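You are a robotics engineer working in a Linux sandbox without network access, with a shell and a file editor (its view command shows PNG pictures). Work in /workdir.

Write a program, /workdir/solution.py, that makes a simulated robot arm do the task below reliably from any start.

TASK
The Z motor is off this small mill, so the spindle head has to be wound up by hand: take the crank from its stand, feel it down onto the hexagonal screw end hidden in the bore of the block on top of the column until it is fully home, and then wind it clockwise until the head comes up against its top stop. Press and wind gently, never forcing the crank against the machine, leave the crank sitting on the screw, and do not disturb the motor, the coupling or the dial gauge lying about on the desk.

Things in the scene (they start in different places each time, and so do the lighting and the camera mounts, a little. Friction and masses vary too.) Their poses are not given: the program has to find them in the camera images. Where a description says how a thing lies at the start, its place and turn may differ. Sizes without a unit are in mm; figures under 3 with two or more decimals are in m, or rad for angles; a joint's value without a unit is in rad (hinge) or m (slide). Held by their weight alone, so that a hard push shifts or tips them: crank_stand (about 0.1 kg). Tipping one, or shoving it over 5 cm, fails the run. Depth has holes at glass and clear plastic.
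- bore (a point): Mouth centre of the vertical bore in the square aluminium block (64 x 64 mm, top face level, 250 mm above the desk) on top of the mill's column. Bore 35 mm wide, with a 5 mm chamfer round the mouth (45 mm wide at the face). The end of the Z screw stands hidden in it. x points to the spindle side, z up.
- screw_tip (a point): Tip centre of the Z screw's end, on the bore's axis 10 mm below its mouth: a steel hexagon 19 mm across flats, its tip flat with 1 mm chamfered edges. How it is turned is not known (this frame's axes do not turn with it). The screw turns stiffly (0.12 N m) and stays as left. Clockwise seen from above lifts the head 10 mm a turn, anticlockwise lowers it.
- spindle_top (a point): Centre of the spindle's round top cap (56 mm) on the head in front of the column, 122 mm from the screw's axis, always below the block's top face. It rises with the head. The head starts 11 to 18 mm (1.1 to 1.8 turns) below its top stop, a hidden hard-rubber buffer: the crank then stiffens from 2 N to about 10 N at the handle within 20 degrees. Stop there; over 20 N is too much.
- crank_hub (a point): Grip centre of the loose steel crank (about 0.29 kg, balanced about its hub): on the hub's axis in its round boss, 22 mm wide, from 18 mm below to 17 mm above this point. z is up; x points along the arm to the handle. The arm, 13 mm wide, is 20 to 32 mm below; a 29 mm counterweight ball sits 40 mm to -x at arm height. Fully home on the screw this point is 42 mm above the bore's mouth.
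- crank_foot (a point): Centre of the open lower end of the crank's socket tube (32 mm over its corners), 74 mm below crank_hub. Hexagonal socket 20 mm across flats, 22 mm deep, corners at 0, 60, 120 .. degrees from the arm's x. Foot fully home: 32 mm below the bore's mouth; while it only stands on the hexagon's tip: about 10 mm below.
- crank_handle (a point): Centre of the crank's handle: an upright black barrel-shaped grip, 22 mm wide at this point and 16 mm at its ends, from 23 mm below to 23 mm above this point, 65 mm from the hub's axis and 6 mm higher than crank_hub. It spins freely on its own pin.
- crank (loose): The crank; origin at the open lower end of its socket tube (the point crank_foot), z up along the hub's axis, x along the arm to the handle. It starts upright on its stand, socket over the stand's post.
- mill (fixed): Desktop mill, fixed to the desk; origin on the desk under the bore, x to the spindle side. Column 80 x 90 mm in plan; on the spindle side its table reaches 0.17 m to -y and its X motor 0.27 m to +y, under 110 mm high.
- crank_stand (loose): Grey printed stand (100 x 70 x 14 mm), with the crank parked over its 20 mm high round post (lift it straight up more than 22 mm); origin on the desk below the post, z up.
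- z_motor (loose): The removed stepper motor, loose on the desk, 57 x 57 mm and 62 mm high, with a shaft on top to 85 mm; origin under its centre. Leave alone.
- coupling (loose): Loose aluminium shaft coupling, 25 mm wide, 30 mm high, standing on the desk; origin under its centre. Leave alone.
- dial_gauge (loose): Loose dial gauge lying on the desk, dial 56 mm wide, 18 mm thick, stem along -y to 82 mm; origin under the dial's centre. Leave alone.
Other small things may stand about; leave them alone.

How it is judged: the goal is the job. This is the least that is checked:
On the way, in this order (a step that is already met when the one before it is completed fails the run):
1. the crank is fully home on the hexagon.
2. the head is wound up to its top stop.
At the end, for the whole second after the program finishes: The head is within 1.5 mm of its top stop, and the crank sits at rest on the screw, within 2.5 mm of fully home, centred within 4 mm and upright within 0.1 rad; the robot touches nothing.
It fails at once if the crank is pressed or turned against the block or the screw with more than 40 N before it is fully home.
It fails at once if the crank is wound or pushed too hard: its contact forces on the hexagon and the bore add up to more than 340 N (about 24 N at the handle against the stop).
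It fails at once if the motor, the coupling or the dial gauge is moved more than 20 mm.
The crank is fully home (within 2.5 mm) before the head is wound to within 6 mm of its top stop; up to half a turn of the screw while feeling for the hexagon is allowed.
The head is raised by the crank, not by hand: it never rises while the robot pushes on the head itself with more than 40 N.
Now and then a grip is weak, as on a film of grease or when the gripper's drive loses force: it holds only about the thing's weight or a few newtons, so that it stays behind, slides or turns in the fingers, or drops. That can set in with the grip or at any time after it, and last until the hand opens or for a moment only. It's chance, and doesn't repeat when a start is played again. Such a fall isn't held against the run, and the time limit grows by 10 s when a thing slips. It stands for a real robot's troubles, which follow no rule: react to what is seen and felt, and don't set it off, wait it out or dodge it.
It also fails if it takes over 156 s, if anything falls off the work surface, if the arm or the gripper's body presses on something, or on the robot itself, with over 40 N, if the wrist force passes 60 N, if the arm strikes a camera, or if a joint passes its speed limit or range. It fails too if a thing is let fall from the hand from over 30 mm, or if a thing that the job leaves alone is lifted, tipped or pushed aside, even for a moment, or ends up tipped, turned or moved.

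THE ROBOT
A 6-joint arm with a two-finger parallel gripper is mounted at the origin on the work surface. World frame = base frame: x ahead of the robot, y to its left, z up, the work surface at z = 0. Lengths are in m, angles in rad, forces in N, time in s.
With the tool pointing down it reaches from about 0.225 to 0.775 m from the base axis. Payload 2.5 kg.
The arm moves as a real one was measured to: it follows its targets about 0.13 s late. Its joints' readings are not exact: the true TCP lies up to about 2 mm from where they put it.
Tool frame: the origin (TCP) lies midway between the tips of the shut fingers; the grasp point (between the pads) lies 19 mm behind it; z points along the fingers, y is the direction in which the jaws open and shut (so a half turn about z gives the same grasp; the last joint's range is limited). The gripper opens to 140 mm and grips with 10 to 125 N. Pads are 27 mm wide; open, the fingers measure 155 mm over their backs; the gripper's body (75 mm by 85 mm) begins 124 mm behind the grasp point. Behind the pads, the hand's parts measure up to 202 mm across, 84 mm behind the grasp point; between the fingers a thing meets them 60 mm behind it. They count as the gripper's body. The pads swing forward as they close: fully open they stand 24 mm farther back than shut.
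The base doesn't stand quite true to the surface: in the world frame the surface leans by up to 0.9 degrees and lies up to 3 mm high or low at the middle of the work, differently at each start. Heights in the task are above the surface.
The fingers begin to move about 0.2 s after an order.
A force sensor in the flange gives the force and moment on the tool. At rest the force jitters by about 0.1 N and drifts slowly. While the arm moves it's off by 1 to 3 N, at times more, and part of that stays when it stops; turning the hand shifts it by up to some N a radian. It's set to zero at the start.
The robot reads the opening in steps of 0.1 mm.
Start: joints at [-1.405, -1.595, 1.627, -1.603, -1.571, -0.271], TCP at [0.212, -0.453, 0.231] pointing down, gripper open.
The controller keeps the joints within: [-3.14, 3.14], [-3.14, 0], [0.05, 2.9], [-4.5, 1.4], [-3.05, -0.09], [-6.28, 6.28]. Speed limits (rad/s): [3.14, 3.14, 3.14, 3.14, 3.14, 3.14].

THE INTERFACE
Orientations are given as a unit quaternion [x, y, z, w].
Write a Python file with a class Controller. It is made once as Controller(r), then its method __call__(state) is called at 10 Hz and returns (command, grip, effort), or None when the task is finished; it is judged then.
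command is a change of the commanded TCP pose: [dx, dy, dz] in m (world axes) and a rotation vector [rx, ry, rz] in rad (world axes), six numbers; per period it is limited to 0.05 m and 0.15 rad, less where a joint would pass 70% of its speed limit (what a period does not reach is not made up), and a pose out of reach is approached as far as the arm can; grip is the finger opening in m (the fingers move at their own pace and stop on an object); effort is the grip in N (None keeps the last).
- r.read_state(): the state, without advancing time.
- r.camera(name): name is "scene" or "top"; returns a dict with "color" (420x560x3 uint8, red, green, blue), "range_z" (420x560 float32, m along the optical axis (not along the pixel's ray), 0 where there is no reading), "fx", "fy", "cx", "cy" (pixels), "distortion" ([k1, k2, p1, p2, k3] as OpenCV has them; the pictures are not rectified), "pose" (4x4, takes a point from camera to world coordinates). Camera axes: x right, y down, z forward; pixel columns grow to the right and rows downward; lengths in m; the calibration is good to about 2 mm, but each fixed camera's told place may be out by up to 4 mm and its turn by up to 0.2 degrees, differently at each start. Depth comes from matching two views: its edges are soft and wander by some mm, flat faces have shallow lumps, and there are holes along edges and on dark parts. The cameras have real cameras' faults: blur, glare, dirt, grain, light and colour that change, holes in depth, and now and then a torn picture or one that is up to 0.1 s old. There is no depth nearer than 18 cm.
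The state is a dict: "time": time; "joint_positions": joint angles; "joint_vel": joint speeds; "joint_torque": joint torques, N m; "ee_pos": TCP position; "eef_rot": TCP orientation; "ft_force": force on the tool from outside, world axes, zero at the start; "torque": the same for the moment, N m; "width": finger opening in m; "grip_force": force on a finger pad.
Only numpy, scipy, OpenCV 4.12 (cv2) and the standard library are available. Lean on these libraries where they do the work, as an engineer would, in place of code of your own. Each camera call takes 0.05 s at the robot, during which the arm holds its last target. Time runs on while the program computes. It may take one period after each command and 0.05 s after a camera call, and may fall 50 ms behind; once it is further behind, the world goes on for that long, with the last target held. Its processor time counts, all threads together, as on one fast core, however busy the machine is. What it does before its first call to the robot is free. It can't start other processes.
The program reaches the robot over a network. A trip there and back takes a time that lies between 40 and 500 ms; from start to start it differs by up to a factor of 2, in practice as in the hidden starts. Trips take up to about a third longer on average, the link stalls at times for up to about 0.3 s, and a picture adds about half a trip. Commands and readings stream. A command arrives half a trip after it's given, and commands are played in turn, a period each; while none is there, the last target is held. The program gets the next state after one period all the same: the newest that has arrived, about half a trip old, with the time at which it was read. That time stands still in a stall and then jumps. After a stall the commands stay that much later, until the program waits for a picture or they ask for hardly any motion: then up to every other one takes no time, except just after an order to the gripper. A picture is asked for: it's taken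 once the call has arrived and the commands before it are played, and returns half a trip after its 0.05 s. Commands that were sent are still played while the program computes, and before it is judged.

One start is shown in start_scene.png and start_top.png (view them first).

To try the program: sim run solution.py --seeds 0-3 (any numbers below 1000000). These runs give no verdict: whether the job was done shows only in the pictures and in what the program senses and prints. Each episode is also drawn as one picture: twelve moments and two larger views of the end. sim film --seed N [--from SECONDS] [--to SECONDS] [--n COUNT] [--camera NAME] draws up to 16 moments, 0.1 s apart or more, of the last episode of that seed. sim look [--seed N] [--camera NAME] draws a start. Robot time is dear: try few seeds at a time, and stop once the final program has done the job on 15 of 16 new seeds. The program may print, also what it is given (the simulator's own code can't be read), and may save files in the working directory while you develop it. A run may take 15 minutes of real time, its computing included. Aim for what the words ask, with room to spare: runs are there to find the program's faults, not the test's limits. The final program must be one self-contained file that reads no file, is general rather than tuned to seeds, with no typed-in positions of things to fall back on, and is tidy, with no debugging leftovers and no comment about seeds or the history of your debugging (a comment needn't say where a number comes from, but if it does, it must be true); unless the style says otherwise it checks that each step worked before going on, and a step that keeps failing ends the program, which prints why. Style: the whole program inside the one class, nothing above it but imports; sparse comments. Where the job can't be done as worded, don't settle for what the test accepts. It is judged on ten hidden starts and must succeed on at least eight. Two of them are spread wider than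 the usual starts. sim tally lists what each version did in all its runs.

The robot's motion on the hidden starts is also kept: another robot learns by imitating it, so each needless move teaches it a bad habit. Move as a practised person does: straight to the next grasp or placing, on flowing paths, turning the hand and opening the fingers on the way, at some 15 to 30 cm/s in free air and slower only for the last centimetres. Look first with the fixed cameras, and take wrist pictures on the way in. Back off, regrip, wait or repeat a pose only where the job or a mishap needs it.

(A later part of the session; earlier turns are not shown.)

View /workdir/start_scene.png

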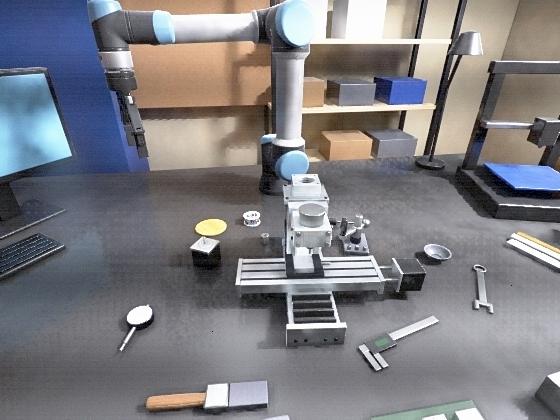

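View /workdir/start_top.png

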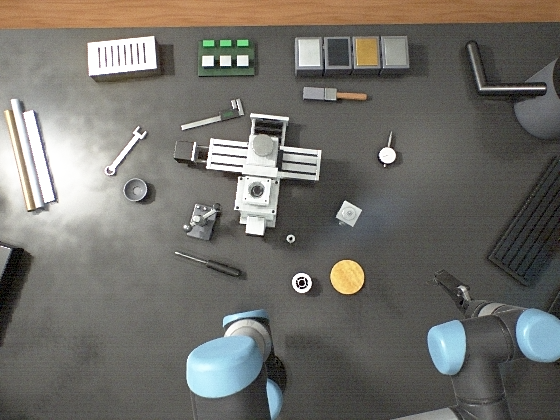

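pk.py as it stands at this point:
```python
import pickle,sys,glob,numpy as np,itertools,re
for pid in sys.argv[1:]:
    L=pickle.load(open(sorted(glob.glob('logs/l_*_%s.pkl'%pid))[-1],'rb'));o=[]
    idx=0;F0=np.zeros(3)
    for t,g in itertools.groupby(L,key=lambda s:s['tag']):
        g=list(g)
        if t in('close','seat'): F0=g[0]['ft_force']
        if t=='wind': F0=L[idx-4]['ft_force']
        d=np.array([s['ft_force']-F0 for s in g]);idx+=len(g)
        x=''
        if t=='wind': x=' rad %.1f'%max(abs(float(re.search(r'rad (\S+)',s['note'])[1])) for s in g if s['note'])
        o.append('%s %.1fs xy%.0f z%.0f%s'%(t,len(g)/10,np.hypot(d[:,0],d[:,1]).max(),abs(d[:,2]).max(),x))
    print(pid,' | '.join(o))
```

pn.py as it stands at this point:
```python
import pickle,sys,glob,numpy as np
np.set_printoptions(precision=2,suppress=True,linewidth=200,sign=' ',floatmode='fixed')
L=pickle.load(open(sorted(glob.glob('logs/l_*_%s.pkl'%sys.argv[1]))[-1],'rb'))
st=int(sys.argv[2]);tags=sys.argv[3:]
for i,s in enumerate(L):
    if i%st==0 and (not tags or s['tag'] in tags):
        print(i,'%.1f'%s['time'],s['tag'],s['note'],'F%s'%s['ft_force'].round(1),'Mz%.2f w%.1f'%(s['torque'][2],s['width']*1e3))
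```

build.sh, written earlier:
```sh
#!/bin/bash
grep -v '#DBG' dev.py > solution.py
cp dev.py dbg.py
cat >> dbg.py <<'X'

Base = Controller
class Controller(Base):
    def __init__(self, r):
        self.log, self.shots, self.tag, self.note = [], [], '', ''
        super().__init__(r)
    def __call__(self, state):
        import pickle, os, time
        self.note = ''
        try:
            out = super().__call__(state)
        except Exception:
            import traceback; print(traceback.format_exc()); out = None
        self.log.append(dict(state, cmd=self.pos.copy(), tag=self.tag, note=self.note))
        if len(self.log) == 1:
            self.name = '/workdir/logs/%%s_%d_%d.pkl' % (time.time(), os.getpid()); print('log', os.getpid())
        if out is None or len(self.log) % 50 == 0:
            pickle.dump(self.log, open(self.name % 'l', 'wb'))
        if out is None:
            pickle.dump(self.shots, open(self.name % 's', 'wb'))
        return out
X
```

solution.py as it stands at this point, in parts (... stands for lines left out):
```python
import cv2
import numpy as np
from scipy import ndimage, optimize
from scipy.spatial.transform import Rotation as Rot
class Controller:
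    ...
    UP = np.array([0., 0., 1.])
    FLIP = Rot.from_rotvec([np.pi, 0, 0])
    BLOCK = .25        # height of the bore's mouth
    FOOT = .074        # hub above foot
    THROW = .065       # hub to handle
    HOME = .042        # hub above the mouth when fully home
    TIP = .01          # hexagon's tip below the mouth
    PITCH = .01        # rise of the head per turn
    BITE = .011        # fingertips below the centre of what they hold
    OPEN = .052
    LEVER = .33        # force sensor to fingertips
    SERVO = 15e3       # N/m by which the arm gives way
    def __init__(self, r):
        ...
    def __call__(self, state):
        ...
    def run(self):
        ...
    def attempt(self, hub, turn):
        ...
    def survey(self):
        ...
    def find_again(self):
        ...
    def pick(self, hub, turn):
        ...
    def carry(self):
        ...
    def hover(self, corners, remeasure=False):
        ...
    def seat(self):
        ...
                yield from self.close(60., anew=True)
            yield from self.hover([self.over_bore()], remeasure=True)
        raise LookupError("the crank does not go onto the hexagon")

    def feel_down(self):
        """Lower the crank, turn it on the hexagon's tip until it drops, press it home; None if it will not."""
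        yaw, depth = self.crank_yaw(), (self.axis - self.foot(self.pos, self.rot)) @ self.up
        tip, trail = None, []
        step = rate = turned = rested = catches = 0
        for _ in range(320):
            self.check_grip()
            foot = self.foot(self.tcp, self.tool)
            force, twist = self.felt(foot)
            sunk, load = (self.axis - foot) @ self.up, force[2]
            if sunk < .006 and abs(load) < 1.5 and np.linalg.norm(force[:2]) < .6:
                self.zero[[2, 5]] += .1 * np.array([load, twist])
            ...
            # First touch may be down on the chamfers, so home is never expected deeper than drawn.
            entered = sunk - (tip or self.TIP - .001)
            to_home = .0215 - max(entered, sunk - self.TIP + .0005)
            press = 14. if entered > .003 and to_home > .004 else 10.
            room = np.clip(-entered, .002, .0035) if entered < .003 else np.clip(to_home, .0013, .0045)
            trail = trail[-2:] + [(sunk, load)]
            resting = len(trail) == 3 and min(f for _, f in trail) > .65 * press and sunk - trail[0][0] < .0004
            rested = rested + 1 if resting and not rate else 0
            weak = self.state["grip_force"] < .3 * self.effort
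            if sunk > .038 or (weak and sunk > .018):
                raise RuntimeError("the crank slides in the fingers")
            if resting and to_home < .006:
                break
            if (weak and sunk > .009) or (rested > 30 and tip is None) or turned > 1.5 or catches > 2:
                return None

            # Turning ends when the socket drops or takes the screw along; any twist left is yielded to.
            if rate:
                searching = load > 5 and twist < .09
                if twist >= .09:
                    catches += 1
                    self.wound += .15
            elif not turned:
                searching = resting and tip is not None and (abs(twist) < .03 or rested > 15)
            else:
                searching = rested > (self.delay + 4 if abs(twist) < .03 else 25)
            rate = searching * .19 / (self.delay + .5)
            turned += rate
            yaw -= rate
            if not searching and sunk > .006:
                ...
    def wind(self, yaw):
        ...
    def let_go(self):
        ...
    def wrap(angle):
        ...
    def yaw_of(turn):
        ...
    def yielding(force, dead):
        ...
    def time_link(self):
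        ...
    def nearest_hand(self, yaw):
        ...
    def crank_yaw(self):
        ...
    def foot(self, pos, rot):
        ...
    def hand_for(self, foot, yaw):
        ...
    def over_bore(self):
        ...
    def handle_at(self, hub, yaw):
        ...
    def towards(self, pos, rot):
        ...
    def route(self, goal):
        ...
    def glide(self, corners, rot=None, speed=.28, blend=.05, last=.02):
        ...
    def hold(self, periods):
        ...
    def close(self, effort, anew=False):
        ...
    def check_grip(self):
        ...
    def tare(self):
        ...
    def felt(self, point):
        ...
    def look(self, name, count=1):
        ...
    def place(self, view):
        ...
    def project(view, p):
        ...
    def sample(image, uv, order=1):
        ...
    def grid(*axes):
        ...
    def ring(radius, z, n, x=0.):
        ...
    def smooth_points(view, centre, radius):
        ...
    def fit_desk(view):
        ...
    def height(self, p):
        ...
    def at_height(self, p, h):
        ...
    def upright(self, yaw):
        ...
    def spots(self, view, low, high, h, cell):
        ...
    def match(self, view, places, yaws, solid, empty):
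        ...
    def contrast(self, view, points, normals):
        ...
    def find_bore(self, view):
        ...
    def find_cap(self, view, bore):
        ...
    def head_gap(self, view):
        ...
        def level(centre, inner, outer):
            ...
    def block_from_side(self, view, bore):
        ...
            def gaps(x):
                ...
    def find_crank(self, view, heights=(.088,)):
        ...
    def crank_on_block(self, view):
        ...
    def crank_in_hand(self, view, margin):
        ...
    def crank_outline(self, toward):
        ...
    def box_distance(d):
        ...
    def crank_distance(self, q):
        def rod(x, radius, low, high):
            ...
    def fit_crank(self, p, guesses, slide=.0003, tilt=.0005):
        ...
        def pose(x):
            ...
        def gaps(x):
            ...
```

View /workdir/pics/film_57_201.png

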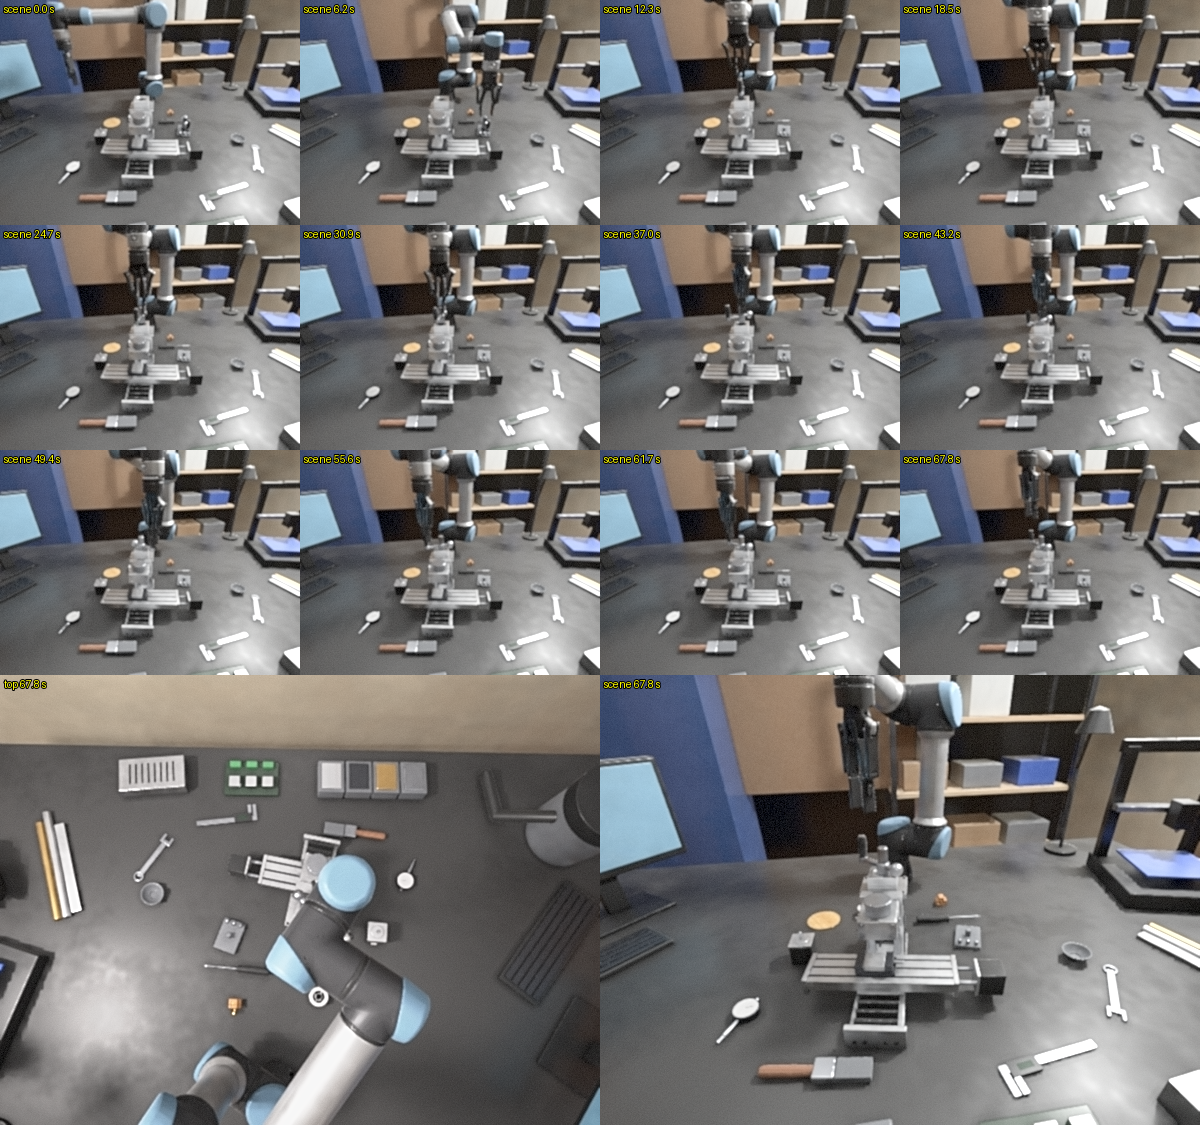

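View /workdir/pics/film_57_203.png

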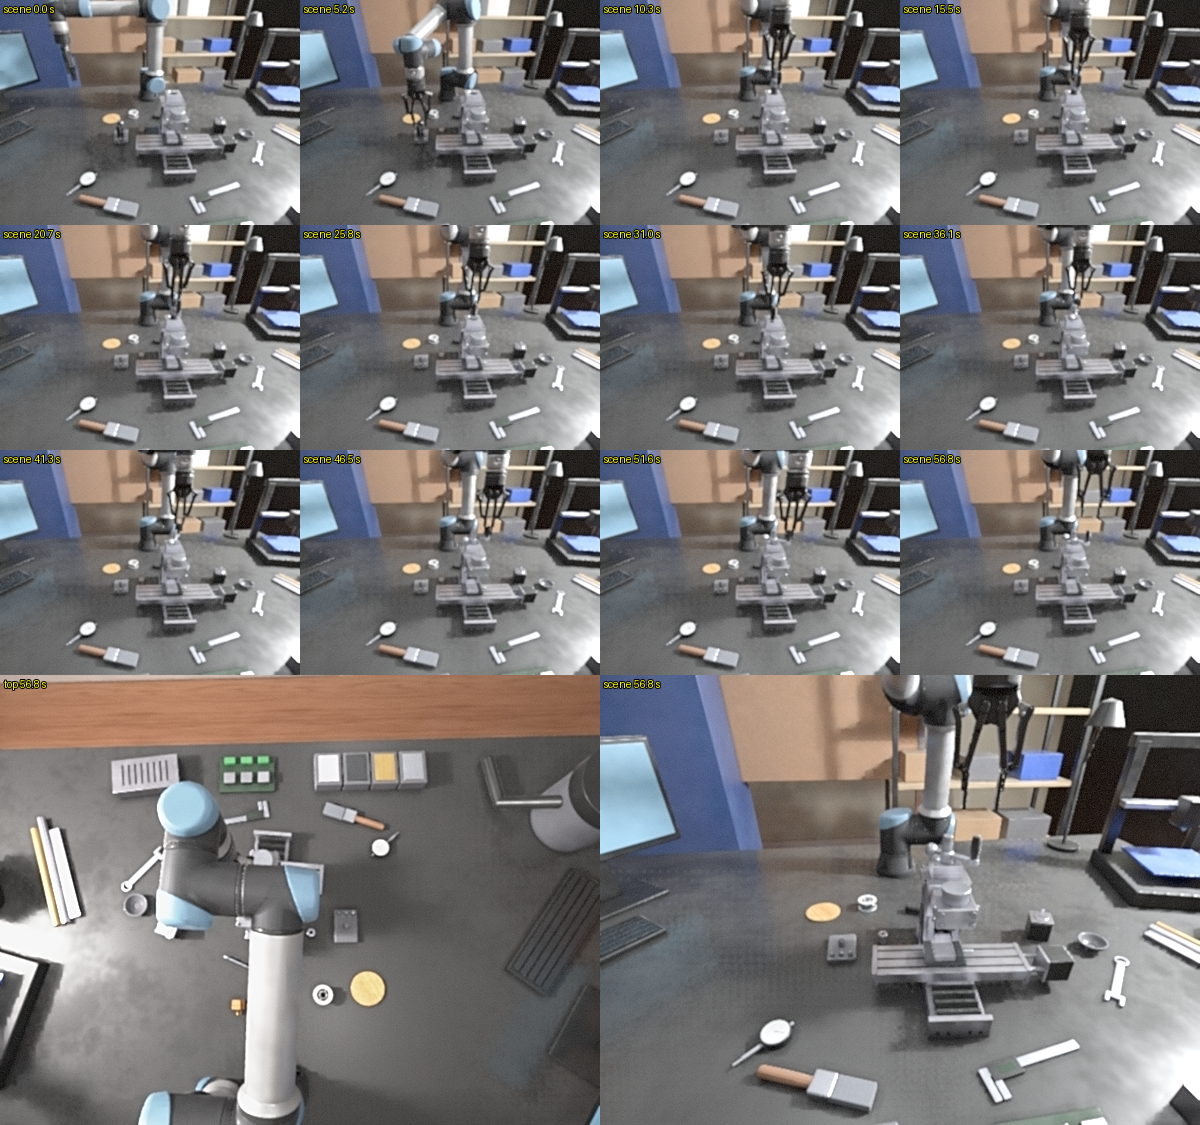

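```bash
cd /workdir && sim run dbg.py --seeds 201,203 | tee o.txt; for p in $(awk '$1=="log"{print $2}' o.txt); do python3 pk.py $p; python3 pn.py $p 2 seat reland | awk '$5>7 || $3=="reland"' | cut -c1-100 | awk '/reland/{r=1} {if(!r)print}'; done
```

```text
seed 201: ran (65.46 s)
  peaks (forces smoothed over 0.04 s; joint_speed as a share of its limit): {'wrist_N': 11.91, 'joint_speed': 0.25}
  printed:
    bore cost 0.10 crank cost 0.10 survey [ 0.496 -0.084  0.25 ] [ 3.9 -0.5 -0.8] [0.446 0.153 0.089] -0.1
    log 22019
    costs [0.187 0.183 0.176] hover [ 0.9  3.1 -0. ] [-0.   0.  -0.4]
    landing the crank again: it has stuck or slipped
    costs [0.225 0.225 0.194] hover [-0.9  0.8 -0. ] [-0.   0.   1.9]
    seated 31.8 tip 10.2 turned 16 t 39.7 D 8.2 [-0.2 -0.9  0. ] [-0.4 -1.1 -0. ]
    stop turns 1.351 expected 1.236 drag 9.9 t 61.8 [-0.4 -0.7 65.1]
    end gap 0.0
    done: the head is at its top stop after 1.36 turns
seed 203: ran (48.95 s, 0.12 s of it while the program computed)
  peaks (forces smoothed over 0.04 s; joint_speed as a share of its limit): {'wrist_N': 11.36, 'joint_speed': 0.21}
  printed:
    bore cost 0.07 crank cost 0.10 survey [0.5   0.049 0.25 ] [ 6.4 -8.8  1.3] [ 0.468 -0.198  0.089] -0.04
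    log 22018
    costs [0.237 0.237 0.232] hover [-0.2 -0.8 -0. ] [-0.  -0.   3.6]
    seated 32.7 tip 11.5 turned 16 t 22.4 D 7.1 [ 1.3 -2.7  0. ] [ 1.3 -1.9 -0. ]
    stop turns 1.846 expected 1.726 drag 9.9 t 45.4 [-0.6 -0.1 65.5]
    end gap -0.0
    done: the head is at its top stop after 1.85 turns
seed 201 drawn, picture: /workdir/pics/film_59_201.png
seed 203 drawn, picture: /workdir/pics/film_59_203.png
2 run
22019 go 3.8s xy3 z2 | close 1.2s xy4 z2 | carry 3.0s xy2 z4 | seat 12.8s xy3 z15 | reland 1.1s xy3 z10 | seat 13.9s xy3 z14 | shift 2.1s xy3 z14 | wind 20.0s xy7 z2 rad 1.5 | leave 1.3s xy11 z1
122 15.2 seat sunk 7.3 depth 9.2 turned 0 yaw -5.9 f [0.  0.1 0.2] tw -0.00 ax [0. 0.] D 8.2 F[-0.80
124 15.4 seat sunk 7.9 depth 9.7 turned 0 yaw -5.9 f [0.  0.1 0.2] tw 0.00 ax [0. 0.] D 8.2 F[-0.80 
126 15.6 seat sunk 8.6 depth 10.2 turned 0 yaw -5.9 f [0.  0.1 0.2] tw 0.00 ax [0. 0.] D 8.2 F[-0.60
128 15.8 seat sunk 9.2 depth 10.6 turned 0 yaw -5.9 f [-0.   0.1 -0.1] tw 0.01 ax [0. 0.] D 8.2 F[-0
130 16.0 seat sunk 9.4 depth 11.1 turned 0 yaw -5.9 f [-0.   0.1 -0.1] tw 0.01 ax [0. 0.] D 8.2 F[-0
132 16.2 seat sunk 9.8 depth 11.5 turned 0 yaw -5.9 f [-0.1  0.1  0.5] tw 0.01 ax [0. 0.] D 8.2 F[-0
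134 16.4 seat sunk 10.1 depth 11.9 turned 0 yaw -5.9 f [-0.2  0.2  1.9] tw -0.00 ax [-0.  0.] D 8.2 
136 16.6 seat sunk 10.3 depth 11.9 turned 0 yaw -5.9 f [-0.4  0.3  3.7] tw 0.01 ax [-0.  0.] D 8.2 F
138 16.8 seat sunk 10.6 depth 11.9 turned 0 yaw -5.9 f [-0.9  0.5  7.4] tw 0.01 ax [-0.1  0. ] D 8.2
140 17.0 seat sunk 10.8 depth 11.9 turned 1 yaw -7.2 f [-1.3  0.6 10.2] tw 0.01 ax [-0.2  0.1] D 8.2
142 17.2 seat sunk 11.0 depth 11.9 turned 4 yaw -9.7 f [-1.6  0.8 12.8] tw 0.02 ax [-0.3  0.1] D 8.2
144 17.4 seat sunk 11.1 depth 11.9 turned 6 yaw -12.2 f [-1.6  0.7 12.8] tw 0.01 ax [-0.4  0.2] D 8.
146 17.6 seat sunk 11.1 depth 11.9 turned 9 yaw -14.7 f [-1.5  0.6 13. ] tw 0.02 ax [-0.5  0.3] D 8.
148 17.8 seat sunk 11.1 depth 11.9 turned 11 yaw -17.2 f [-1.4  1.4 12.3] tw 0.03 ax [-0.7  0.3] D 8
150 18.0 seat sunk 11.2 depth 11.9 turned 14 yaw -19.7 f [-0.4  2.1 10.1] tw 0.06 ax [-0.7  0.5] D 8
152 18.2 seat sunk 11.5 depth 12.4 turned 15 yaw -20.5 f [1.2 2.1 6.1] tw 0.09 ax [-0.6  0.7] D 8.2 
154 18.4 seat sunk 11.6 depth 12.8 turned 15 yaw -19.6 f [1.6 2.2 5. ] tw 0.13 ax [-0.5  0.9] D 8.2 
156 18.6 seat sunk 11.7 depth 13.2 turned 15 yaw -18.7 f [2.1 2.  3.6] tw 0.14 ax [-0.3  1.1] D 8.2 
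158 18.8 seat sunk 11.7 depth 13.3 turned 15 yaw -17.8 f [2.3 1.8 3.3] tw 0.14 ax [-0.1  1.3] D 8.2 
160 19.0 seat sunk 11.9 depth 13.3 turned 15 yaw -16.8 f [1.7 1.3 7.4] tw 0.11 ax [0.1 1.4] D 8.2 F[
162 19.2 seat sunk 12.1 depth 13.3 turned 15 yaw -15.9 f [ 1.   0.9 10.5] tw 0.07 ax [0.2 1.5] D 8.2
164 19.4 seat sunk 12.2 depth 13.3 turned 15 yaw -15.6 f [ 0.2  0.4 13.8] tw 0.02 ax [0.2 1.5] D 8.2
166 19.6 seat sunk 12.2 depth 12.7 turned 15 yaw -15.9 f [-0.3 -0.  14.2] tw -0.04 ax [0.2 1.5] D 8.
168 19.8 seat sunk 12.3 depth 12.7 turned 15 yaw -16.8 f [-0.7 -0.5 14.5] tw -0.10 ax [0.1 1.5] D 8.
170 20.1 seat sunk 12.3 depth 12.8 turned 15 yaw -17.7 f [-0.9 -0.8 13.6] tw -0.11 ax [0.1 1.4] D 8.
172 20.2 seat sunk 12.2 depth 12.8 turned 15 yaw -18.7 f [-0.9 -0.9 12.8] tw -0.10 ax [0.  1.3] D 8.
174 20.4 seat sunk 12.1 depth 12.8 turned 15 yaw -19.6 f [-0.4 -1.   9.2] tw -0.07 ax [-0.   1.3] D 
176 20.6 seat sunk 12.1 depth 12.8 turned 16 yaw -21.3 f [-0.2 -1.   9.5] tw -0.01 ax [-0.   1.2] D 
178 20.8 seat sunk 12.1 depth 12.8 turned 19 yaw -23.8 f [-0.2 -0.9  9.1] tw 0.03 ax [-0.1  1.1] D 8
180 21.0 seat sunk 12.1 depth 12.8 turned 20 yaw -24.6 f [ 0.  -0.7  9. ] tw 0.09 ax [-0.1  1.1] D 8
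182 21.2 seat sunk 12.1 depth 12.9 turned 20 yaw -23.7 f [ 0.3 -0.5  9. ] tw 0.13 ax [-0.   1.1] D 8
184 21.4 seat sunk 12.2 depth 13.0 turned 20 yaw -22.8 f [ 0.6 -0.3  7.8] tw 0.14 ax [-0.  1.] D 8.2
186 21.6 seat sunk 12.3 depth 13.1 turned 20 yaw -21.8 f [ 0.7 -0.2  7.7] tw 0.13 ax [0. 1.] D 8.2 F
188 21.8 seat sunk 12.4 depth 13.3 turned 20 yaw -20.9 f [0.9 0.  6.8] tw 0.11 ax [0.1 1. ] D 8.2 F[
190 22.0 seat sunk 12.4 depth 13.3 turned 20 yaw -20.0 f [0.8 0.1 6.9] tw 0.06 ax [0.1 1. ] D 8.2 F[
192 22.2 seat sunk 12.4 depth 13.3 turned 20 yaw -19.8 f [0.6 0.2 8.1] tw 0.00 ax [0.2 1. ] D 8.2 F[
194 22.4 seat sunk 12.5 depth 13.3 turned 20 yaw -20.5 f [0.4 0.2 9. ] tw -0.07 ax [0.2 1.1] D 8.2 F
196 22.6 seat sunk 12.5 depth 13.3 turned 20 yaw -21.4 f [ 0.   0.3 11. ] tw -0.10 ax [0.2 1.1] D 8.
198 22.8 seat sunk 12.5 depth 13.3 turned 20 yaw -22.4 f [-0.1  0.3 11.1] tw -0.11 ax [0.2 1.1] D 8.
200 23.0 seat sunk 12.5 depth 13.3 turned 20 yaw -23.3 f [-0.3  0.3 10.7] tw -0.10 ax [0.2 1.1] D 8.
202 23.2 seat sunk 12.5 depth 13.3 turned 20 yaw -24.1 f [-0.2  0.3 10.9] tw -0.04 ax [0.2 1.1] D 8.
204 23.4 seat sunk 12.5 depth 13.3 turned 23 yaw -26.6 f [-0.1  0.3 10.9] tw 0.02 ax [0.2 1.1] D 8.2
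206 23.6 seat sunk 12.5 depth 13.3 turned 25 yaw -29.1 f [-0.1  0.3 10.6] tw 0.08 ax [0.2 1.1] D 8.2
22018 go 2.4s xy3 z2 | close 1.0s xy2 z1 | carry 3.1s xy3 z4 | seat 13.1s xy3 z9 | shift 2.0s xy3 z13 | wind 21.0s xy9 z6 rad 4.2 | leave 1.3s xy12 z3
108 13.6 seat sunk 7.8 depth 9.5 turned 0 yaw 1.2 f [-0.  -0.1  0.3] tw -0.01 ax [ 1.2 -2.1] D 7.1 F
110 13.8 seat sunk 8.6 depth 10.1 turned 0 yaw 1.2 f [-0.  -0.1  0.7] tw 0.01 ax [ 1.2 -2.1] D 7.1 F
112 13.9 seat sunk 9.1 depth 10.6 turned 0 yaw 1.2 f [-0.  -0.2  0.3] tw 0.00 ax [ 1.2 -2.1] D 7.1 F
114 14.2 seat sunk 9.4 depth 11.1 turned 0 yaw 1.2 f [-0.  -0.1  0.6] tw 0.00 ax [ 1.2 -2.1] D 7.1 F
116 14.3 seat sunk 9.9 depth 11.6 turned 0 yaw 1.2 f [-0.  -0.2  0.1] tw 0.01 ax [ 1.2 -2.1] D 7.1 F
118 14.6 seat sunk 10.5 depth 12.2 turned 0 yaw 1.2 f [-0.  -0.1  0.2] tw 0.01 ax [ 1.2 -2.1] D 7.1 
120 14.8 seat sunk 11.0 depth 12.7 turned 0 yaw 1.2 f [ 0.  -0.2  1.2] tw -0.01 ax [ 1.2 -2.1] D 7.1
122 14.9 seat sunk 11.3 depth 13.0 turned 0 yaw 1.2 f [-0.1 -0.2  2.2] tw -0.01 ax [ 1.2 -2.1] D 7.1
124 15.1 seat sunk 11.6 depth 13.0 turned 0 yaw 1.2 f [-0.4 -0.2  5.6] tw -0.01 ax [ 1.2 -2.1] D 7.1
126 15.3 seat sunk 11.9 depth 13.0 turned 0 yaw 1.2 f [-0.6  0.1  7.7] tw -0.02 ax [ 1.1 -2.1] D 7.1
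128 15.5 seat sunk 12.4 depth 13.2 turned 3 yaw -1.7 f [-0.5 -0.3  8.5] tw -0.01 ax [ 1.1 -2.1] D 7.
130 15.8 seat sunk 12.5 depth 13.2 turned 6 yaw -4.6 f [-0.6 -0.3  9.1] tw -0.01 ax [ 1.1 -2.1] D 7.
132 15.9 seat sunk 12.5 depth 13.2 turned 9 yaw -7.5 f [-0.6 -0.3  8.9] tw -0.03 ax [ 1.  -2.2] D 7.
134 16.1 seat sunk 12.5 depth 13.3 turned 12 yaw -10.4 f [-0.4 -0.4  8.6] tw 0.01 ax [ 1.  -2.2] D 7
136 16.3 seat sunk 12.9 depth 13.8 turned 14 yaw -13.2 f [ 0.1 -0.7  6.2] tw 0.05 ax [ 1.  -2.2] D 7
138 16.5 seat sunk 13.0 depth 14.3 turned 16 yaw -14.3 f [ 0.4 -0.9  4.3] tw 0.04 ax [ 1.1 -2.3] D 7
140 16.7 seat sunk 13.2 depth 14.8 turned 16 yaw -13.9 f [ 0.8 -0.9  2.5] tw 0.03 ax [ 1.1 -2.3] D 7
142 16.9 seat sunk 13.5 depth 15.2 turned 16 yaw -13.7 f [ 1.  -0.8  1.7] tw 0.01 ax [ 1.2 -2.4] D 7
144 17.1 seat sunk 14.0 depth 15.7 turned 16 yaw -13.7 f [ 0.9 -0.6  0.8] tw 0.00 ax [ 1.2 -2.5] D 7
146 17.3 seat sunk 14.4 depth 16.2 turned 16 yaw -13.7 f [ 0.7 -0.7  0.7] tw -0.00 ax [ 1.3 -2.5] D 
148 17.6 seat sunk 14.9 depth 17.4 turned 16 yaw -13.7 f [ 0.6 -0.6  0.3] tw 0.01 ax [ 1.3 -2.5] D 7
150 17.8 seat sunk 15.4 depth 18.6 turned 16 yaw -13.7 f [ 0.6 -0.4  1.1] tw 0.01 ax [ 1.4 -2.6] D 7
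152 17.9 seat sunk 15.9 depth 19.8 turned 16 yaw -13.7 f [ 0.5 -0.4  0.7] tw 0.01 ax [ 1.4 -2.6] D 7
154 18.2 seat sunk 16.7 depth 21.0 turned 16 yaw -13.7 f [ 0.4 -0.3  0.5] tw 0.00 ax [ 1.4 -2.6] D 7
156 18.3 seat sunk 17.6 depth 22.0 turned 16 yaw -13.7 f [ 0.4 -0.3  0.5] tw 0.01 ax [ 1.4 -2.6] D 7
158 18.5 seat sunk 18.6 depth 23.1 turned 16 yaw -13.7 f [ 0.3 -0.3  0.4] tw 0.01 ax [ 1.4 -2.6] D 7
160 18.8 seat sunk 20.2 depth 24.3 turned 16 yaw -13.7 f [ 0.3 -0.3  0.7] tw 0.00 ax [ 1.4 -2.6] D 7
162 18.9 seat sunk 21.3 depth 25.5 turned 16 yaw -13.7 f [ 0.3 -0.2  1. ] tw 0.01 ax [ 1.5 -2.6] D 7
164 19.1 seat sunk 22.4 depth 26.7 turned 16 yaw -13.7 f [ 0.3 -0.2  0.5] tw 0.01 ax [ 1.5 -2.6] D 7
166 19.4 seat sunk 23.6 depth 27.9 turned 16 yaw -13.7 f [ 0.2 -0.2  0.5] tw 0.01 ax [ 1.5 -2.6] D 7
168 19.5 seat sunk 24.7 depth 29.1 turned 16 yaw -13.7 f [ 0.2 -0.2  0.5] tw -0.00 ax [ 1.5 -2.6] D 
170 19.8 seat sunk 26.0 depth 30.3 turned 16 yaw -13.7 f [ 0.2 -0.2  0.8] tw 0.00 ax [ 1.5 -2.6] D 7
172 19.9 seat sunk 27.0 depth 31.0 turned 16 yaw -13.7 f [ 0.2 -0.2  0.6] tw 0.00 ax [ 1.5 -2.6] D 7
174 20.1 seat sunk 28.3 depth 31.0 turned 16 yaw -13.7 f [ 0.2 -0.2  0.5] tw 0.01 ax [ 1.5 -2.6] D 7
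176 20.4 seat sunk 29.5 depth 31.0 turned 16 yaw -13.7 f [ 0.2 -0.3  0.7] tw 0.01 ax [ 1.5 -2.6] D 7
178 20.6 seat sunk 30.7 depth 31.3 turned 16 yaw -13.7 f [ 0.2 -0.3  0.5] tw 0.01 ax [ 1.5 -2.6] D 7
180 20.7 seat sunk 31.2 depth 31.7 turned 16 yaw -13.7 f [ 0.2 -0.3  0.8] tw 0.00 ax [ 1.5 -2.6] D 7
182 21.0 seat sunk 31.2 depth 32.0 turned 16 yaw -13.7 f [ 0.1 -0.3  0.5] tw 0.00 ax [ 1.5 -2.7] D 7
184 21.2 seat sunk 31.4 depth 32.4 turned 16 yaw -13.7 f [ 0.2 -0.3  0.6] tw 0.00 ax [ 1.5 -2.7] D 7
186 21.4 seat sunk 31.8 depth 32.7 turned 16 yaw -13.7 f [ 0.1 -0.3  0.9] tw 0.01 ax [ 1.5 -2.7] D 7
188 21.6 seat sunk 32.1 depth 33.1 turned 16 yaw -13.7 f [ 0.1 -0.3  0.9] tw 0.01 ax [ 1.5 -2.7] D 7
190 21.8 seat sunk 32.4 depth 33.4 turned 16 yaw -13.7 f [ 0.1 -0.3  1.8] tw 0.00 ax [ 1.5 -2.7] D 7
192 21.9 seat sunk 32.5 depth 33.4 turned 16 yaw -13.6 f [-0.7 -0.2  5.2] tw 0.02 ax [ 1.4 -2.7] D 7
194 22.2 seat sunk 32.6 depth 33.4 turned 16 yaw -13.6 f [-1.3 -0.1  8. ] tw 0.01 ax [ 1.4 -2.7] D 7
```

```bash
cd /workdir && cat > t11.py <<'E'
import pickle,glob,re,numpy as np,itertools
for f in sorted(glob.glob('logs/l_*')):
    L=pickle.load(open(f,'rb'));pid=f.split('_')[-1][:-4]
    for t,g in itertools.groupby(L,key=lambda s:s.get('tag')):
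        if t!='seat': continue
        R=[]
        for s in g:
            m=re.match(r'sunk (\S+) depth (\S+) turned (\S+) yaw (\S+) f \[(.*?)\] tw (\S+)',s.get('note',''))
            if m: R.append([float(m[1]),float(m[2]),float(m[3]),float(m[4]),*map(float,m[5].split()),float(m[6])])
        if not R: continue
        R=np.array(R);i=np.argmax(R[:,2]>0)
        if not R[:,2].any(): print(pid,'straight end %.1f'%R[-1,0]);continue
        t0=np.argmax((R[:,6]>4)&(R[:,0]>6));c=np.where(R[:,7]>=.09)[0]
        deep=np.argmax(R[:,0]>R[t0,0]+4) if (R[:,0]>R[t0,0]+4).any() else len(R)
        print(pid,'tip %.1f start %.1f maxload %.0f turned %d maxtw %.2f end %.1f secs %.1f'%(R[t0,0],R[i+4,0],R[t0:deep,6].max(),R[-1,2],R[:deep,7].max(),R[-1,0],(deep-t0)/10),
          ('catch at turned %d sunk %.1f load %.1f; +5: %.1f %.1f +10: %.1f %.1f'%(R[c[0],2],R[c[0],0],R[c[0],6],*R[min(c[0]+5,len(R)-1),[0,6]],*R[min(c[0]+10,len(R)-1),[0,6]]) if len(c) else ''))
E
python3 t11.py
```

```text
10081 straight end 32.9
10086 straight end 31.3
10082 tip 8.9 start 9.7 maxload 17 turned 32 maxtw 0.04 end 30.8 secs 3.8 
10084 tip 9.6 start 11.2 maxload 11 turned 1 maxtw 0.02 end 31.1 secs 2.7 
13787 straight end 30.4
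13789 tip 9.6 start 10.3 maxload 14 turned 22 maxtw 0.05 end 31.3 secs 3.5 
13793 tip 11.4 start 12.1 maxload 14 turned 37 maxtw 0.14 end 32.3 secs 10.7 catch at turned 15 sunk 12.2 load 9.1; +5: 12.5 6.3 +10: 12.6 6.4
13790 tip 9.4 start 10.0 maxload 13 turned 20 maxtw 0.05 end 30.9 secs 3.8 
14719 straight end 30.9
14716 tip 11.2 start 11.9 maxload 11 turned 30 maxtw 0.04 end 33.1 secs 4.1 
15140 tip 10.1 start 10.8 maxload 13 turned 33 maxtw 0.08 end 31.8 secs 5.5 
15350 tip 10.7 start 11.4 maxload 12 turned 35 maxtw 0.14 end 31.7 secs 7.8 catch at turned 15 sunk 11.8 load 5.7; +5: 12.2 5.5 +10: 12.5 11.4
21503 tip 10.0 start 10.5 maxload 12 turned 15 maxtw 0.05 end 31.3 secs 3.9 
22358 tip 20.7 start 22.5 maxload 16 turned 115 maxtw 0.15 end 23.6 secs 20.7 catch at turned 13 sunk 23.5 load 13.8; +5: 23.5 12.7 +10: 23.5 12.0
22358 tip 10.1 start 25.8 maxload 5 turned 17 maxtw 0.01 end 57.1 secs 2.6 
22358 tip 10.4 start 10.4 maxload 15 turned 73 maxtw 0.19 end 10.7 secs 45.0 catch at turned 10 sunk 10.5 load 15.2; +5: 10.6 14.0 +10: 10.5 10.8
22358 tip 12.3 start 12.6 maxload 14 turned 115 maxtw 0.21 end 12.6 secs 37.9 catch at turned 0 sunk 12.5 load 11.9; +5: 12.6 12.9 +10: 12.6 13.3
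23263 straight end 32.0
24071 tip 8.6 start 9.2 maxload 13 turned 29 maxtw 0.04 end 30.3 secs 3.9 
25496 straight end 37.4
25497 straight end 28.4
25497 straight end 34.3
27476 straight end 8.0
29148 straight end 3.3
29148 straight end -1.9
29148 straight end 2.9
29148 tip 10.8 start 12.7 maxload 13 turned 1 maxtw 0.27 end 29.8 secs 2.9 catch at turned 1 sunk 12.5 load 1.6; +5: 12.7 0.9 +10: 13.2 2.7
30057 straight end 9.2
30057 tip 8.7 start 9.4 maxload 13 turned 36 maxtw 0.09 end 30.5 secs 4.9 catch at turned 11 sunk 9.4 load 12.4; +5: 9.6 10.6 +10: 9.7 9.4
8242 tip 12.4 start 14.0 maxload 13 turned 52 maxtw 0.05 end 37.3 secs 3.6 catch at turned 38 sunk 18.0 load 7.0; +5: 19.4 14.4 +10: 19.6 15.9
8241 tip 11.5 start 12.3 maxload 12 turned 67 maxtw 0.09 end 38.0 secs 4.3 catch at turned 20 sunk 12.2 load 11.0; +5: 12.2 9.5 +10: 13.2 0.4
8241 tip 13.6 start 13.9 maxload 34 turned 86 maxtw 0.10 end 14.0 secs 11.6 catch at turned 43 sunk 14.1 load 11.0; +5: 14.1 9.8 +10: 14.1 9.8
8244 straight end 4.6
11946 tip 10.0 start 11.9 maxload 15 turned 21 maxtw 0.18 end 12.8 secs 6.4 catch at turned 11 sunk 12.0 load 8.7; +5: 12.3 5.0 +10: 12.6 14.5
11946 tip 9.9 start 10.5 maxload 14 turned 19 maxtw 0.04 end 31.3 secs 3.0 
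11947 straight end 31.2
11948 straight end 31.7
22018 tip 11.5 start 12.5 maxload 9 turned 16 maxtw 0.05 end 32.6 secs 2.8 
22019 tip 10.5 start 11.1 maxload 14 turned 25 maxtw 0.14 end 12.5 secs 7.1 catch at turned 15 sunk 11.5 load 6.1; +5: 11.7 3.4 +10: 12.1 10.5
22019 tip 10.2 start 10.9 maxload 14 turned 16 maxtw 0.04 end 31.8 secs 3.4
```

```bash
cd /workdir && cp dev.py dev_v17.py && python3 - <<'E'
s=open('dev.py').read()
def rep(a,b):
    global s
    assert s.count(a)==1,(s.count(a),a)
    s=s.replace(a,b)
rep("""        tip, trail = None, []
        step = rate = turned = rested = catches = 0
""","""        tip, trail, landing, caught = None, [], True, False
        step = rate = turned = rested = idle = catches = 0
""")
rep("""            rested = rested + 1 if resting and not rate else 0
""","""            idle = 0 if rate else idle + 1
            rested = rested + 1 if resting and idle else 0
""")
rep("turned > 1.5 or catches > 2:","turned > 1.8 or catches > 3:")
rep("""            # Turning ends when the socket drops or takes the screw along; any twist left is yielded to.
            if rate:
                searching = load > 5 and twist < .09
                if twist >= .09:
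                    catches += 1
                    self.wound += .15
            elif not turned:
""","""            if caught and resting and idle > self.delay + 4 and entered < .005:
                # The chamfers have wedged short of lining up: ease off, and turn on a little before pressing again.
                depth, yaw, turned = tip - .0012, yaw - .26, turned + .26
                for i in range(int(self.delay) + 2):
                    yield self.towards(*self.hand_for(self.axis - depth * self.up, yaw + .26 * (i < 2)))
                trail, landing, caught = [], True, False
                continue

            # Turning ends when the socket drops or takes the screw along; any twist left is yielded to.
            if rate:
                landing, caught = False, twist > .09
                searching = load > 5 and not caught
                catches += caught
                self.wound += .15 * caught
            elif landing:
""")
open('dev.py','w').write(s)
E
./build.sh; awk 'length>120' solution.py; sim run dbg.py --seeds 102,201 | tee o.txt; for p in $(awk '$1=="log"{print $2}' o.txt); do python3 pk.py $p; python3 pn.py $p 2 seat reland | awk '($5>7 && $5<16) || $3=="reland" || $4!="sunk"' | cut -c1-100; done
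```

```text
seed 102: ran (40.68 s)
  peaks (forces smoothed over 0.04 s; joint_speed as a share of its limit): {'wrist_N': 11.65, 'joint_speed': 0.48}
  printed:
    bore cost 0.08 crank cost 0.13 survey [ 0.424 -0.073  0.249] [-5.4 -5.2 -3. ] [0.441 0.165 0.09 ] 0.69
    log 23643
    costs [0.228 0.21  0.21 ] hover [-1.2 -0.8  0. ] [0.  0.  1.4]
    seated 31.4 tip 9.8 turned 36 t 21.4 D 6.2 [ 0.9 -0.7  0. ] [ 1.  -0.8 -0. ]
    stop turns 1.729 expected 1.734 drag 9.5 t 37.4 [ 0.  -1.  65.2]
    end gap 1.6
    done: the head is at its top stop after 1.74 turns
seed 201: ran (53.65 s)
  peaks (forces smoothed over 0.04 s; joint_speed as a share of its limit): {'wrist_N': 11.91, 'joint_speed': 0.25}
  printed:
    bore cost 0.10 crank cost 0.10 survey [ 0.496 -0.084  0.25 ] [ 3.9 -0.5 -0.8] [0.446 0.153 0.089] -0.1
    log 23644
    costs [0.187 0.183 0.176] hover [ 0.9  3.1 -0. ] [-0.   0.  -0.4]
    seated 31.8 tip 10.5 turned 41 t 30.1 D 8.2 [0.7 1.1 0. ] [ 0.4 -2.  -0. ]
    stop turns 1.304 expected 1.236 drag 9.4 t 50.0 [-0.4 -0.8 65. ]
    end gap 0.6
    done: the head is at its top stop after 1.31 turns
seed 102 drawn, picture: /workdir/pics/film_61_102.png
seed 201 drawn, picture: /workdir/pics/film_61_201.png
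2 run
23643 go 3.8s xy3 z2 | close 0.8s xy2 z2 | carry 3.0s xy2 z5 | seat 11.7s xy4 z14 | shift 1.9s xy3 z15 | wind 14.1s xy8 z3 rad 2.8 | leave 1.3s xy11 z5
112 13.3 seat sunk 8.0 depth 9.6 turned 0 yaw 40.9 f [-0.   0.1  0.2] tw -0.01 ax [0. 0.] D 6.2 F[-0
114 13.5 seat sunk 8.9 depth 10.2 turned 0 yaw 40.9 f [-0.   0.1 -0. ] tw -0.00 ax [0. 0.] D 6.2 F[-
116 13.7 seat sunk 9.2 depth 10.8 turned 0 yaw 40.9 f [-0.   0.1  0.3] tw 0.00 ax [0. 0.] D 6.2 F[-0
118 13.9 seat sunk 9.6 depth 11.1 turned 0 yaw 40.9 f [-0.4  0.4  3.4] tw -0.01 ax [-0.  0.] D 6.2 F
120 14.1 seat sunk 9.9 depth 11.1 turned 0 yaw 40.9 f [-0.8  0.8  6.6] tw -0.01 ax [-0.1  0.1] D 6.2
122 14.3 seat sunk 10.2 depth 11.1 turned 2 yaw 39.2 f [-1.5  1.4 11.3] tw -0.02 ax [-0.2  0.2] D 6.
124 14.5 seat sunk 10.4 depth 11.1 turned 5 yaw 36.0 f [-1.8  1.6 13.4] tw -0.02 ax [-0.3  0.3] D 6.
126 14.7 seat sunk 10.4 depth 11.1 turned 8 yaw 32.7 f [-1.6  1.4 13.1] tw -0.02 ax [-0.5  0.4] D 6.
128 14.9 seat sunk 10.4 depth 11.1 turned 11 yaw 29.4 f [-0.4  1.1 12.1] tw 0.02 ax [-0.5  0.5] D 6.
130 15.1 seat sunk 10.4 depth 11.1 turned 15 yaw 26.2 f [ 1.   0.2 10.7] tw 0.05 ax [-0.5  0.6] D 6.
132 15.3 seat sunk 10.4 depth 11.1 turned 18 yaw 22.9 f [ 1.8 -0.4 11.3] tw 0.05 ax [-0.4  0.5] D 6.
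134 15.5 seat sunk 10.4 depth 11.1 turned 21 yaw 19.6 f [ 2.  -0.5 10.9] tw 0.05 ax [-0.2  0.5] D 6.
136 15.7 seat sunk 10.4 depth 11.1 turned 25 yaw 16.3 f [ 2.  -0.3 10.9] tw 0.05 ax [-0.   0.5] D 6.
138 15.9 seat sunk 10.4 depth 11.1 turned 28 yaw 13.1 f [ 2.  -0.2 11.6] tw 0.05 ax [0.1 0.5] D 6.2 
140 16.1 seat sunk 10.4 depth 11.1 turned 31 yaw 9.8 f [ 1.9 -0.1 10.4] tw 0.04 ax [0.3 0.4] D 6.2 F
142 16.3 seat sunk 10.4 depth 11.1 turned 34 yaw 6.5 f [ 1.9 -0.1  9.9] tw 0.04 ax [0.4 0.4] D 6.2 F
144 16.5 seat sunk 10.7 depth 11.5 turned 36 yaw 5.0 f [ 1.6 -2.5  3.8] tw 0.02 ax [0.6 0.3] D 6.2 F
146 16.7 seat sunk 11.1 depth 12.1 turned 36 yaw 5.0 f [ 1.8 -3.   0.8] tw 0.01 ax [0.8 0. ] D 6.2 F
148 16.9 seat sunk 11.2 depth 12.7 turned 36 yaw 5.0 f [ 1.5 -2.4 -0.2] tw 0.01 ax [ 0.9 -0.2] D 6.2
150 17.1 seat sunk 11.4 depth 13.3 turned 36 yaw 5.0 f [ 0.9 -2.1  0.6] tw -0.00 ax [ 1.  -0.4] D 6.
152 17.3 seat sunk 12.1 depth 13.9 turned 36 yaw 5.0 f [ 0.5 -1.6  0.6] tw -0.00 ax [ 1.1 -0.5] D 6.
154 17.5 seat sunk 12.8 depth 14.5 turned 36 yaw 5.0 f [ 0.3 -1.1  0.4] tw 0.00 ax [ 1.1 -0.6] D 6.2
156 17.7 seat sunk 13.3 depth 15.8 turned 36 yaw 5.0 f [ 0.2 -0.7  0.8] tw -0.00 ax [ 1.1 -0.7] D 6.
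158 17.9 seat sunk 13.9 depth 17.2 turned 36 yaw 5.0 f [ 0.1 -0.4 -0.1] tw -0.00 ax [ 1.1 -0.7] D 6.
160 18.1 seat sunk 14.7 depth 18.5 turned 36 yaw 5.0 f [ 0.1 -0.1  0.1] tw 0.00 ax [ 1.1 -0.7] D 6.2
162 18.3 seat sunk 15.8 depth 19.9 turned 36 yaw 5.0 f [ 0.  -0.1 -0. ] tw 0.00 ax [ 1.1 -0.7] D 6.2
23644 go 3.8s xy3 z2 | close 1.2s xy4 z2 | carry 3.0s xy2 z4 | seat 19.1s xy3 z15 | shift 2.1s xy2 z14 | wind 17.8s xy7 z4 rad 2.7 | leave 1.3s xy11 z3
122 15.2 seat sunk 7.3 depth 9.2 turned 0 yaw -5.9 f [0.  0.1 0.2] tw -0.00 ax [0. 0.] D 8.2 F[-0.80
124 15.4 seat sunk 7.9 depth 9.7 turned 0 yaw -5.9 f [0.  0.1 0.2] tw 0.00 ax [0. 0.] D 8.2 F[-0.80 
126 15.6 seat sunk 8.6 depth 10.2 turned 0 yaw -5.9 f [0.  0.1 0.2] tw 0.00 ax [0. 0.] D 8.2 F[-0.60
128 15.8 seat sunk 9.2 depth 10.6 turned 0 yaw -5.9 f [-0.   0.1 -0.1] tw 0.01 ax [0. 0.] D 8.2 F[-0
130 16.0 seat sunk 9.4 depth 11.1 turned 0 yaw -5.9 f [-0.   0.1 -0.1] tw 0.01 ax [0. 0.] D 8.2 F[-0
132 16.2 seat sunk 9.8 depth 11.5 turned 0 yaw -5.9 f [-0.1  0.1  0.5] tw 0.01 ax [0. 0.] D 8.2 F[-0
134 16.4 seat sunk 10.1 depth 11.9 turned 0 yaw -5.9 f [-0.2  0.2  1.9] tw -0.00 ax [-0.  0.] D 8.2 
136 16.6 seat sunk 10.3 depth 11.9 turned 0 yaw -5.9 f [-0.4  0.3  3.7] tw 0.01 ax [-0.  0.] D 8.2 F
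138 16.8 seat sunk 10.6 depth 11.9 turned 0 yaw -5.9 f [-0.9  0.5  7.4] tw 0.01 ax [-0.1  0. ] D 8.2
140 17.0 seat sunk 10.8 depth 11.9 turned 1 yaw -7.2 f [-1.3  0.6 10.2] tw 0.01 ax [-0.2  0.1] D 8.2
142 17.2 seat sunk 11.0 depth 11.9 turned 4 yaw -9.7 f [-1.6  0.8 12.8] tw 0.02 ax [-0.3  0.1] D 8.2
144 17.4 seat sunk 11.1 depth 11.9 turned 6 yaw -12.2 f [-1.6  0.7 12.8] tw 0.01 ax [-0.4  0.2] D 8.
146 17.6 seat sunk 11.1 depth 11.9 turned 9 yaw -14.7 f [-1.5  0.6 13. ] tw 0.02 ax [-0.5  0.3] D 8.
148 17.8 seat sunk 11.1 depth 11.9 turned 11 yaw -17.2 f [-1.4  1.4 12.3] tw 0.03 ax [-0.7  0.3] D 8
150 18.0 seat sunk 11.2 depth 11.9 turned 14 yaw -19.7 f [-0.4  2.1 10.1] tw 0.06 ax [-0.7  0.5] D 8
152 18.2 seat sunk 11.5 depth 12.4 turned 15 yaw -20.5 f [1.2 2.1 6.1] tw 0.09 ax [-0.6  0.7] D 8.2 
154 18.4 seat sunk 11.6 depth 12.8 turned 15 yaw -19.6 f [1.6 2.2 5. ] tw 0.13 ax [-0.5  0.9] D 8.2 
156 18.6 seat sunk 11.7 depth 13.2 turned 15 yaw -18.7 f [2.1 2.  3.6] tw 0.14 ax [-0.3  1.1] D 8.2 
158 18.8 seat sunk 11.7 depth 13.3 turned 15 yaw -17.8 f [2.3 1.8 3.3] tw 0.14 ax [-0.1  1.3] D 8.2 
160 19.0 seat sunk 11.9 depth 13.3 turned 15 yaw -16.8 f [1.7 1.3 7.4] tw 0.11 ax [0.1 1.4] D 8.2 F[
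162 19.2 seat sunk 12.1 depth 13.3 turned 15 yaw -15.9 f [ 1.   0.9 10.5] tw 0.07 ax [0.2 1.5] D 8.2
164 19.4 seat sunk 12.2 depth 13.3 turned 15 yaw -15.6 f [ 0.2  0.4 13.8] tw 0.02 ax [0.2 1.5] D 8.2
166 19.6 seat  F[-0.30  0.00 12.40] Mz-0.03 w18.5
168 19.8 seat  F[-1.30 -0.50 12.70] Mz-0.09 w18.5
170 20.1 seat  F[-0.90 -0.70 11.80] Mz-0.11 w18.5
172 20.2 seat  F[-0.70 -1.70  5.50] Mz-0.09 w18.5
174 20.4 seat  F[-0.50  0.10 -1.50] Mz0.01 w18.5
176 20.6 seat sunk 9.5 depth 9.8 turned 30 yaw -30.5 f [-0.   0.1  0.2] tw 0.00 ax [0.2 1.5] D 8.2 F
178 20.8 seat sunk 9.5 depth 10.2 turned 30 yaw -30.5 f [-0.   0.1 -1.1] tw -0.01 ax [0.2 1.5] D 8.2
180 21.0 seat sunk 9.5 depth 10.7 turned 30 yaw -30.5 f [-0.   0.1 -0.8] tw -0.00 ax [0.2 1.5] D 8.2
182 21.2 seat sunk 9.5 depth 11.1 turned 30 yaw -30.5 f [-0.   0.1 -0.7] tw -0.00 ax [0.2 1.5] D 8.2
184 21.4 seat sunk 9.9 depth 11.6 turned 30 yaw -30.5 f [-0.1  0.1  0.2] tw 0.00 ax [0.2 1.5] D 8.2 
186 21.6 seat sunk 10.1 depth 12.0 turned 30 yaw -30.5 f [-0.2  0.2  1.5] tw -0.01 ax [0.2 1.5] D 8.
188 21.8 seat sunk 10.5 depth 12.0 turned 30 yaw -30.5 f [-0.4  0.4  4.2] tw -0.00 ax [0.2 1.5] D 8.
190 22.0 seat sunk 10.8 depth 12.2 turned 30 yaw -30.5 f [ 0.1 -0.1  4.3] tw -0.00 ax [0.2 1.5] D 8.
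192 22.2 seat sunk 11.1 depth 12.3 turned 30 yaw -30.5 f [ 0.2 -0.   5.2] tw -0.02 ax [0.2 1.5] D 8.
194 22.4 seat sunk 11.6 depth 12.7 turned 30 yaw -30.7 f [ 0.5 -0.6  5.3] tw -0.03 ax [0.2 1.5] D 8.
196 22.6 seat sunk 11.7 depth 12.7 turned 30 yaw -30.7 f [ 0.5 -0.6  6. ] tw -0.02 ax [0.2 1.4] D 8.
198 22.8 seat sunk 11.8 depth 12.7 turned 30 yaw -30.9 f [ 0.4 -0.6  6.5] tw -0.03 ax [0.2 1.4] D 8.
200 23.0 seat sunk 11.9 depth 12.8 turned 30 yaw -31.0 f [ 0.4 -0.6  6.6] tw -0.02 ax [0.3 1.4] D 8.
202 23.2 seat sunk 12.2 depth 12.9 turned 31 yaw -32.3 f [ 0.2 -0.6  8.1] tw -0.02 ax [0.3 1.3] D 8.
204 23.4 seat sunk 12.2 depth 12.9 turned 34 yaw -34.8 f [ 0.1 -0.6  8.3] tw -0.03 ax [0.3 1.3] D 8.
206 23.6 seat sunk 12.2 depth 13.0 turned 36 yaw -37.3 f [ 0.1 -0.5  8. ] tw -0.02 ax [0.3 1.3] D 8.
208 23.8 seat sunk 12.2 depth 13.0 turned 39 yaw -39.8 f [ 0.1 -0.5  7.7] tw -0.00 ax [0.3 1.3] D 8.
210 24.0 seat sunk 12.5 depth 13.4 turned 41 yaw -42.3 f [ 0.5 -0.5  5.2] tw 0.03 ax [0.3 1.2] D 8.2
212 24.2 seat sunk 12.8 depth 13.8 turned 41 yaw -42.1 f [ 0.9 -0.4  2.5] tw 0.02 ax [0.4 1.2] D 8.2
214 24.4 seat sunk 13.0 depth 14.3 turned 41 yaw -42.1 f [ 1.3 -0.3  0.5] tw 0.01 ax [0.5 1.2] D 8.2
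216 24.6 seat sunk 13.2 depth 14.8 turned 41 yaw -42.1 f [ 1.2 -0.1  0.7] tw 0.01 ax [0.6 1.2] D 8.2
218 24.8 seat sunk 13.4 depth 15.2 turned 41 yaw -42.1 f [ 1.  -0.1  1. ] tw 0.01 ax [0.6 1.2] D 8.2
220 25.0 seat sunk 14.0 depth 16.3 turned 41 yaw -42.1 f [ 0.8 -0.1  0.4] tw -0.00 ax [0.7 1.2] D 8.
222 25.2 seat sunk 14.3 depth 17.3 turned 41 yaw -42.1 f [ 0.7 -0.1  0.3] tw -0.00 ax [0.7 1.1] D 8.
224 25.4 seat sunk 14.9 depth 18.3 turned 41 yaw -42.1 f [ 0.5 -0.1  0.4] tw -0.00 ax [0.8 1.1] D 8.
226 25.6 seat sunk 15.6 depth 19.4 turned 41 yaw -42.1 f [ 0.4 -0.1  0.4] tw -0.00 ax [0.8 1.1] D 8.
```

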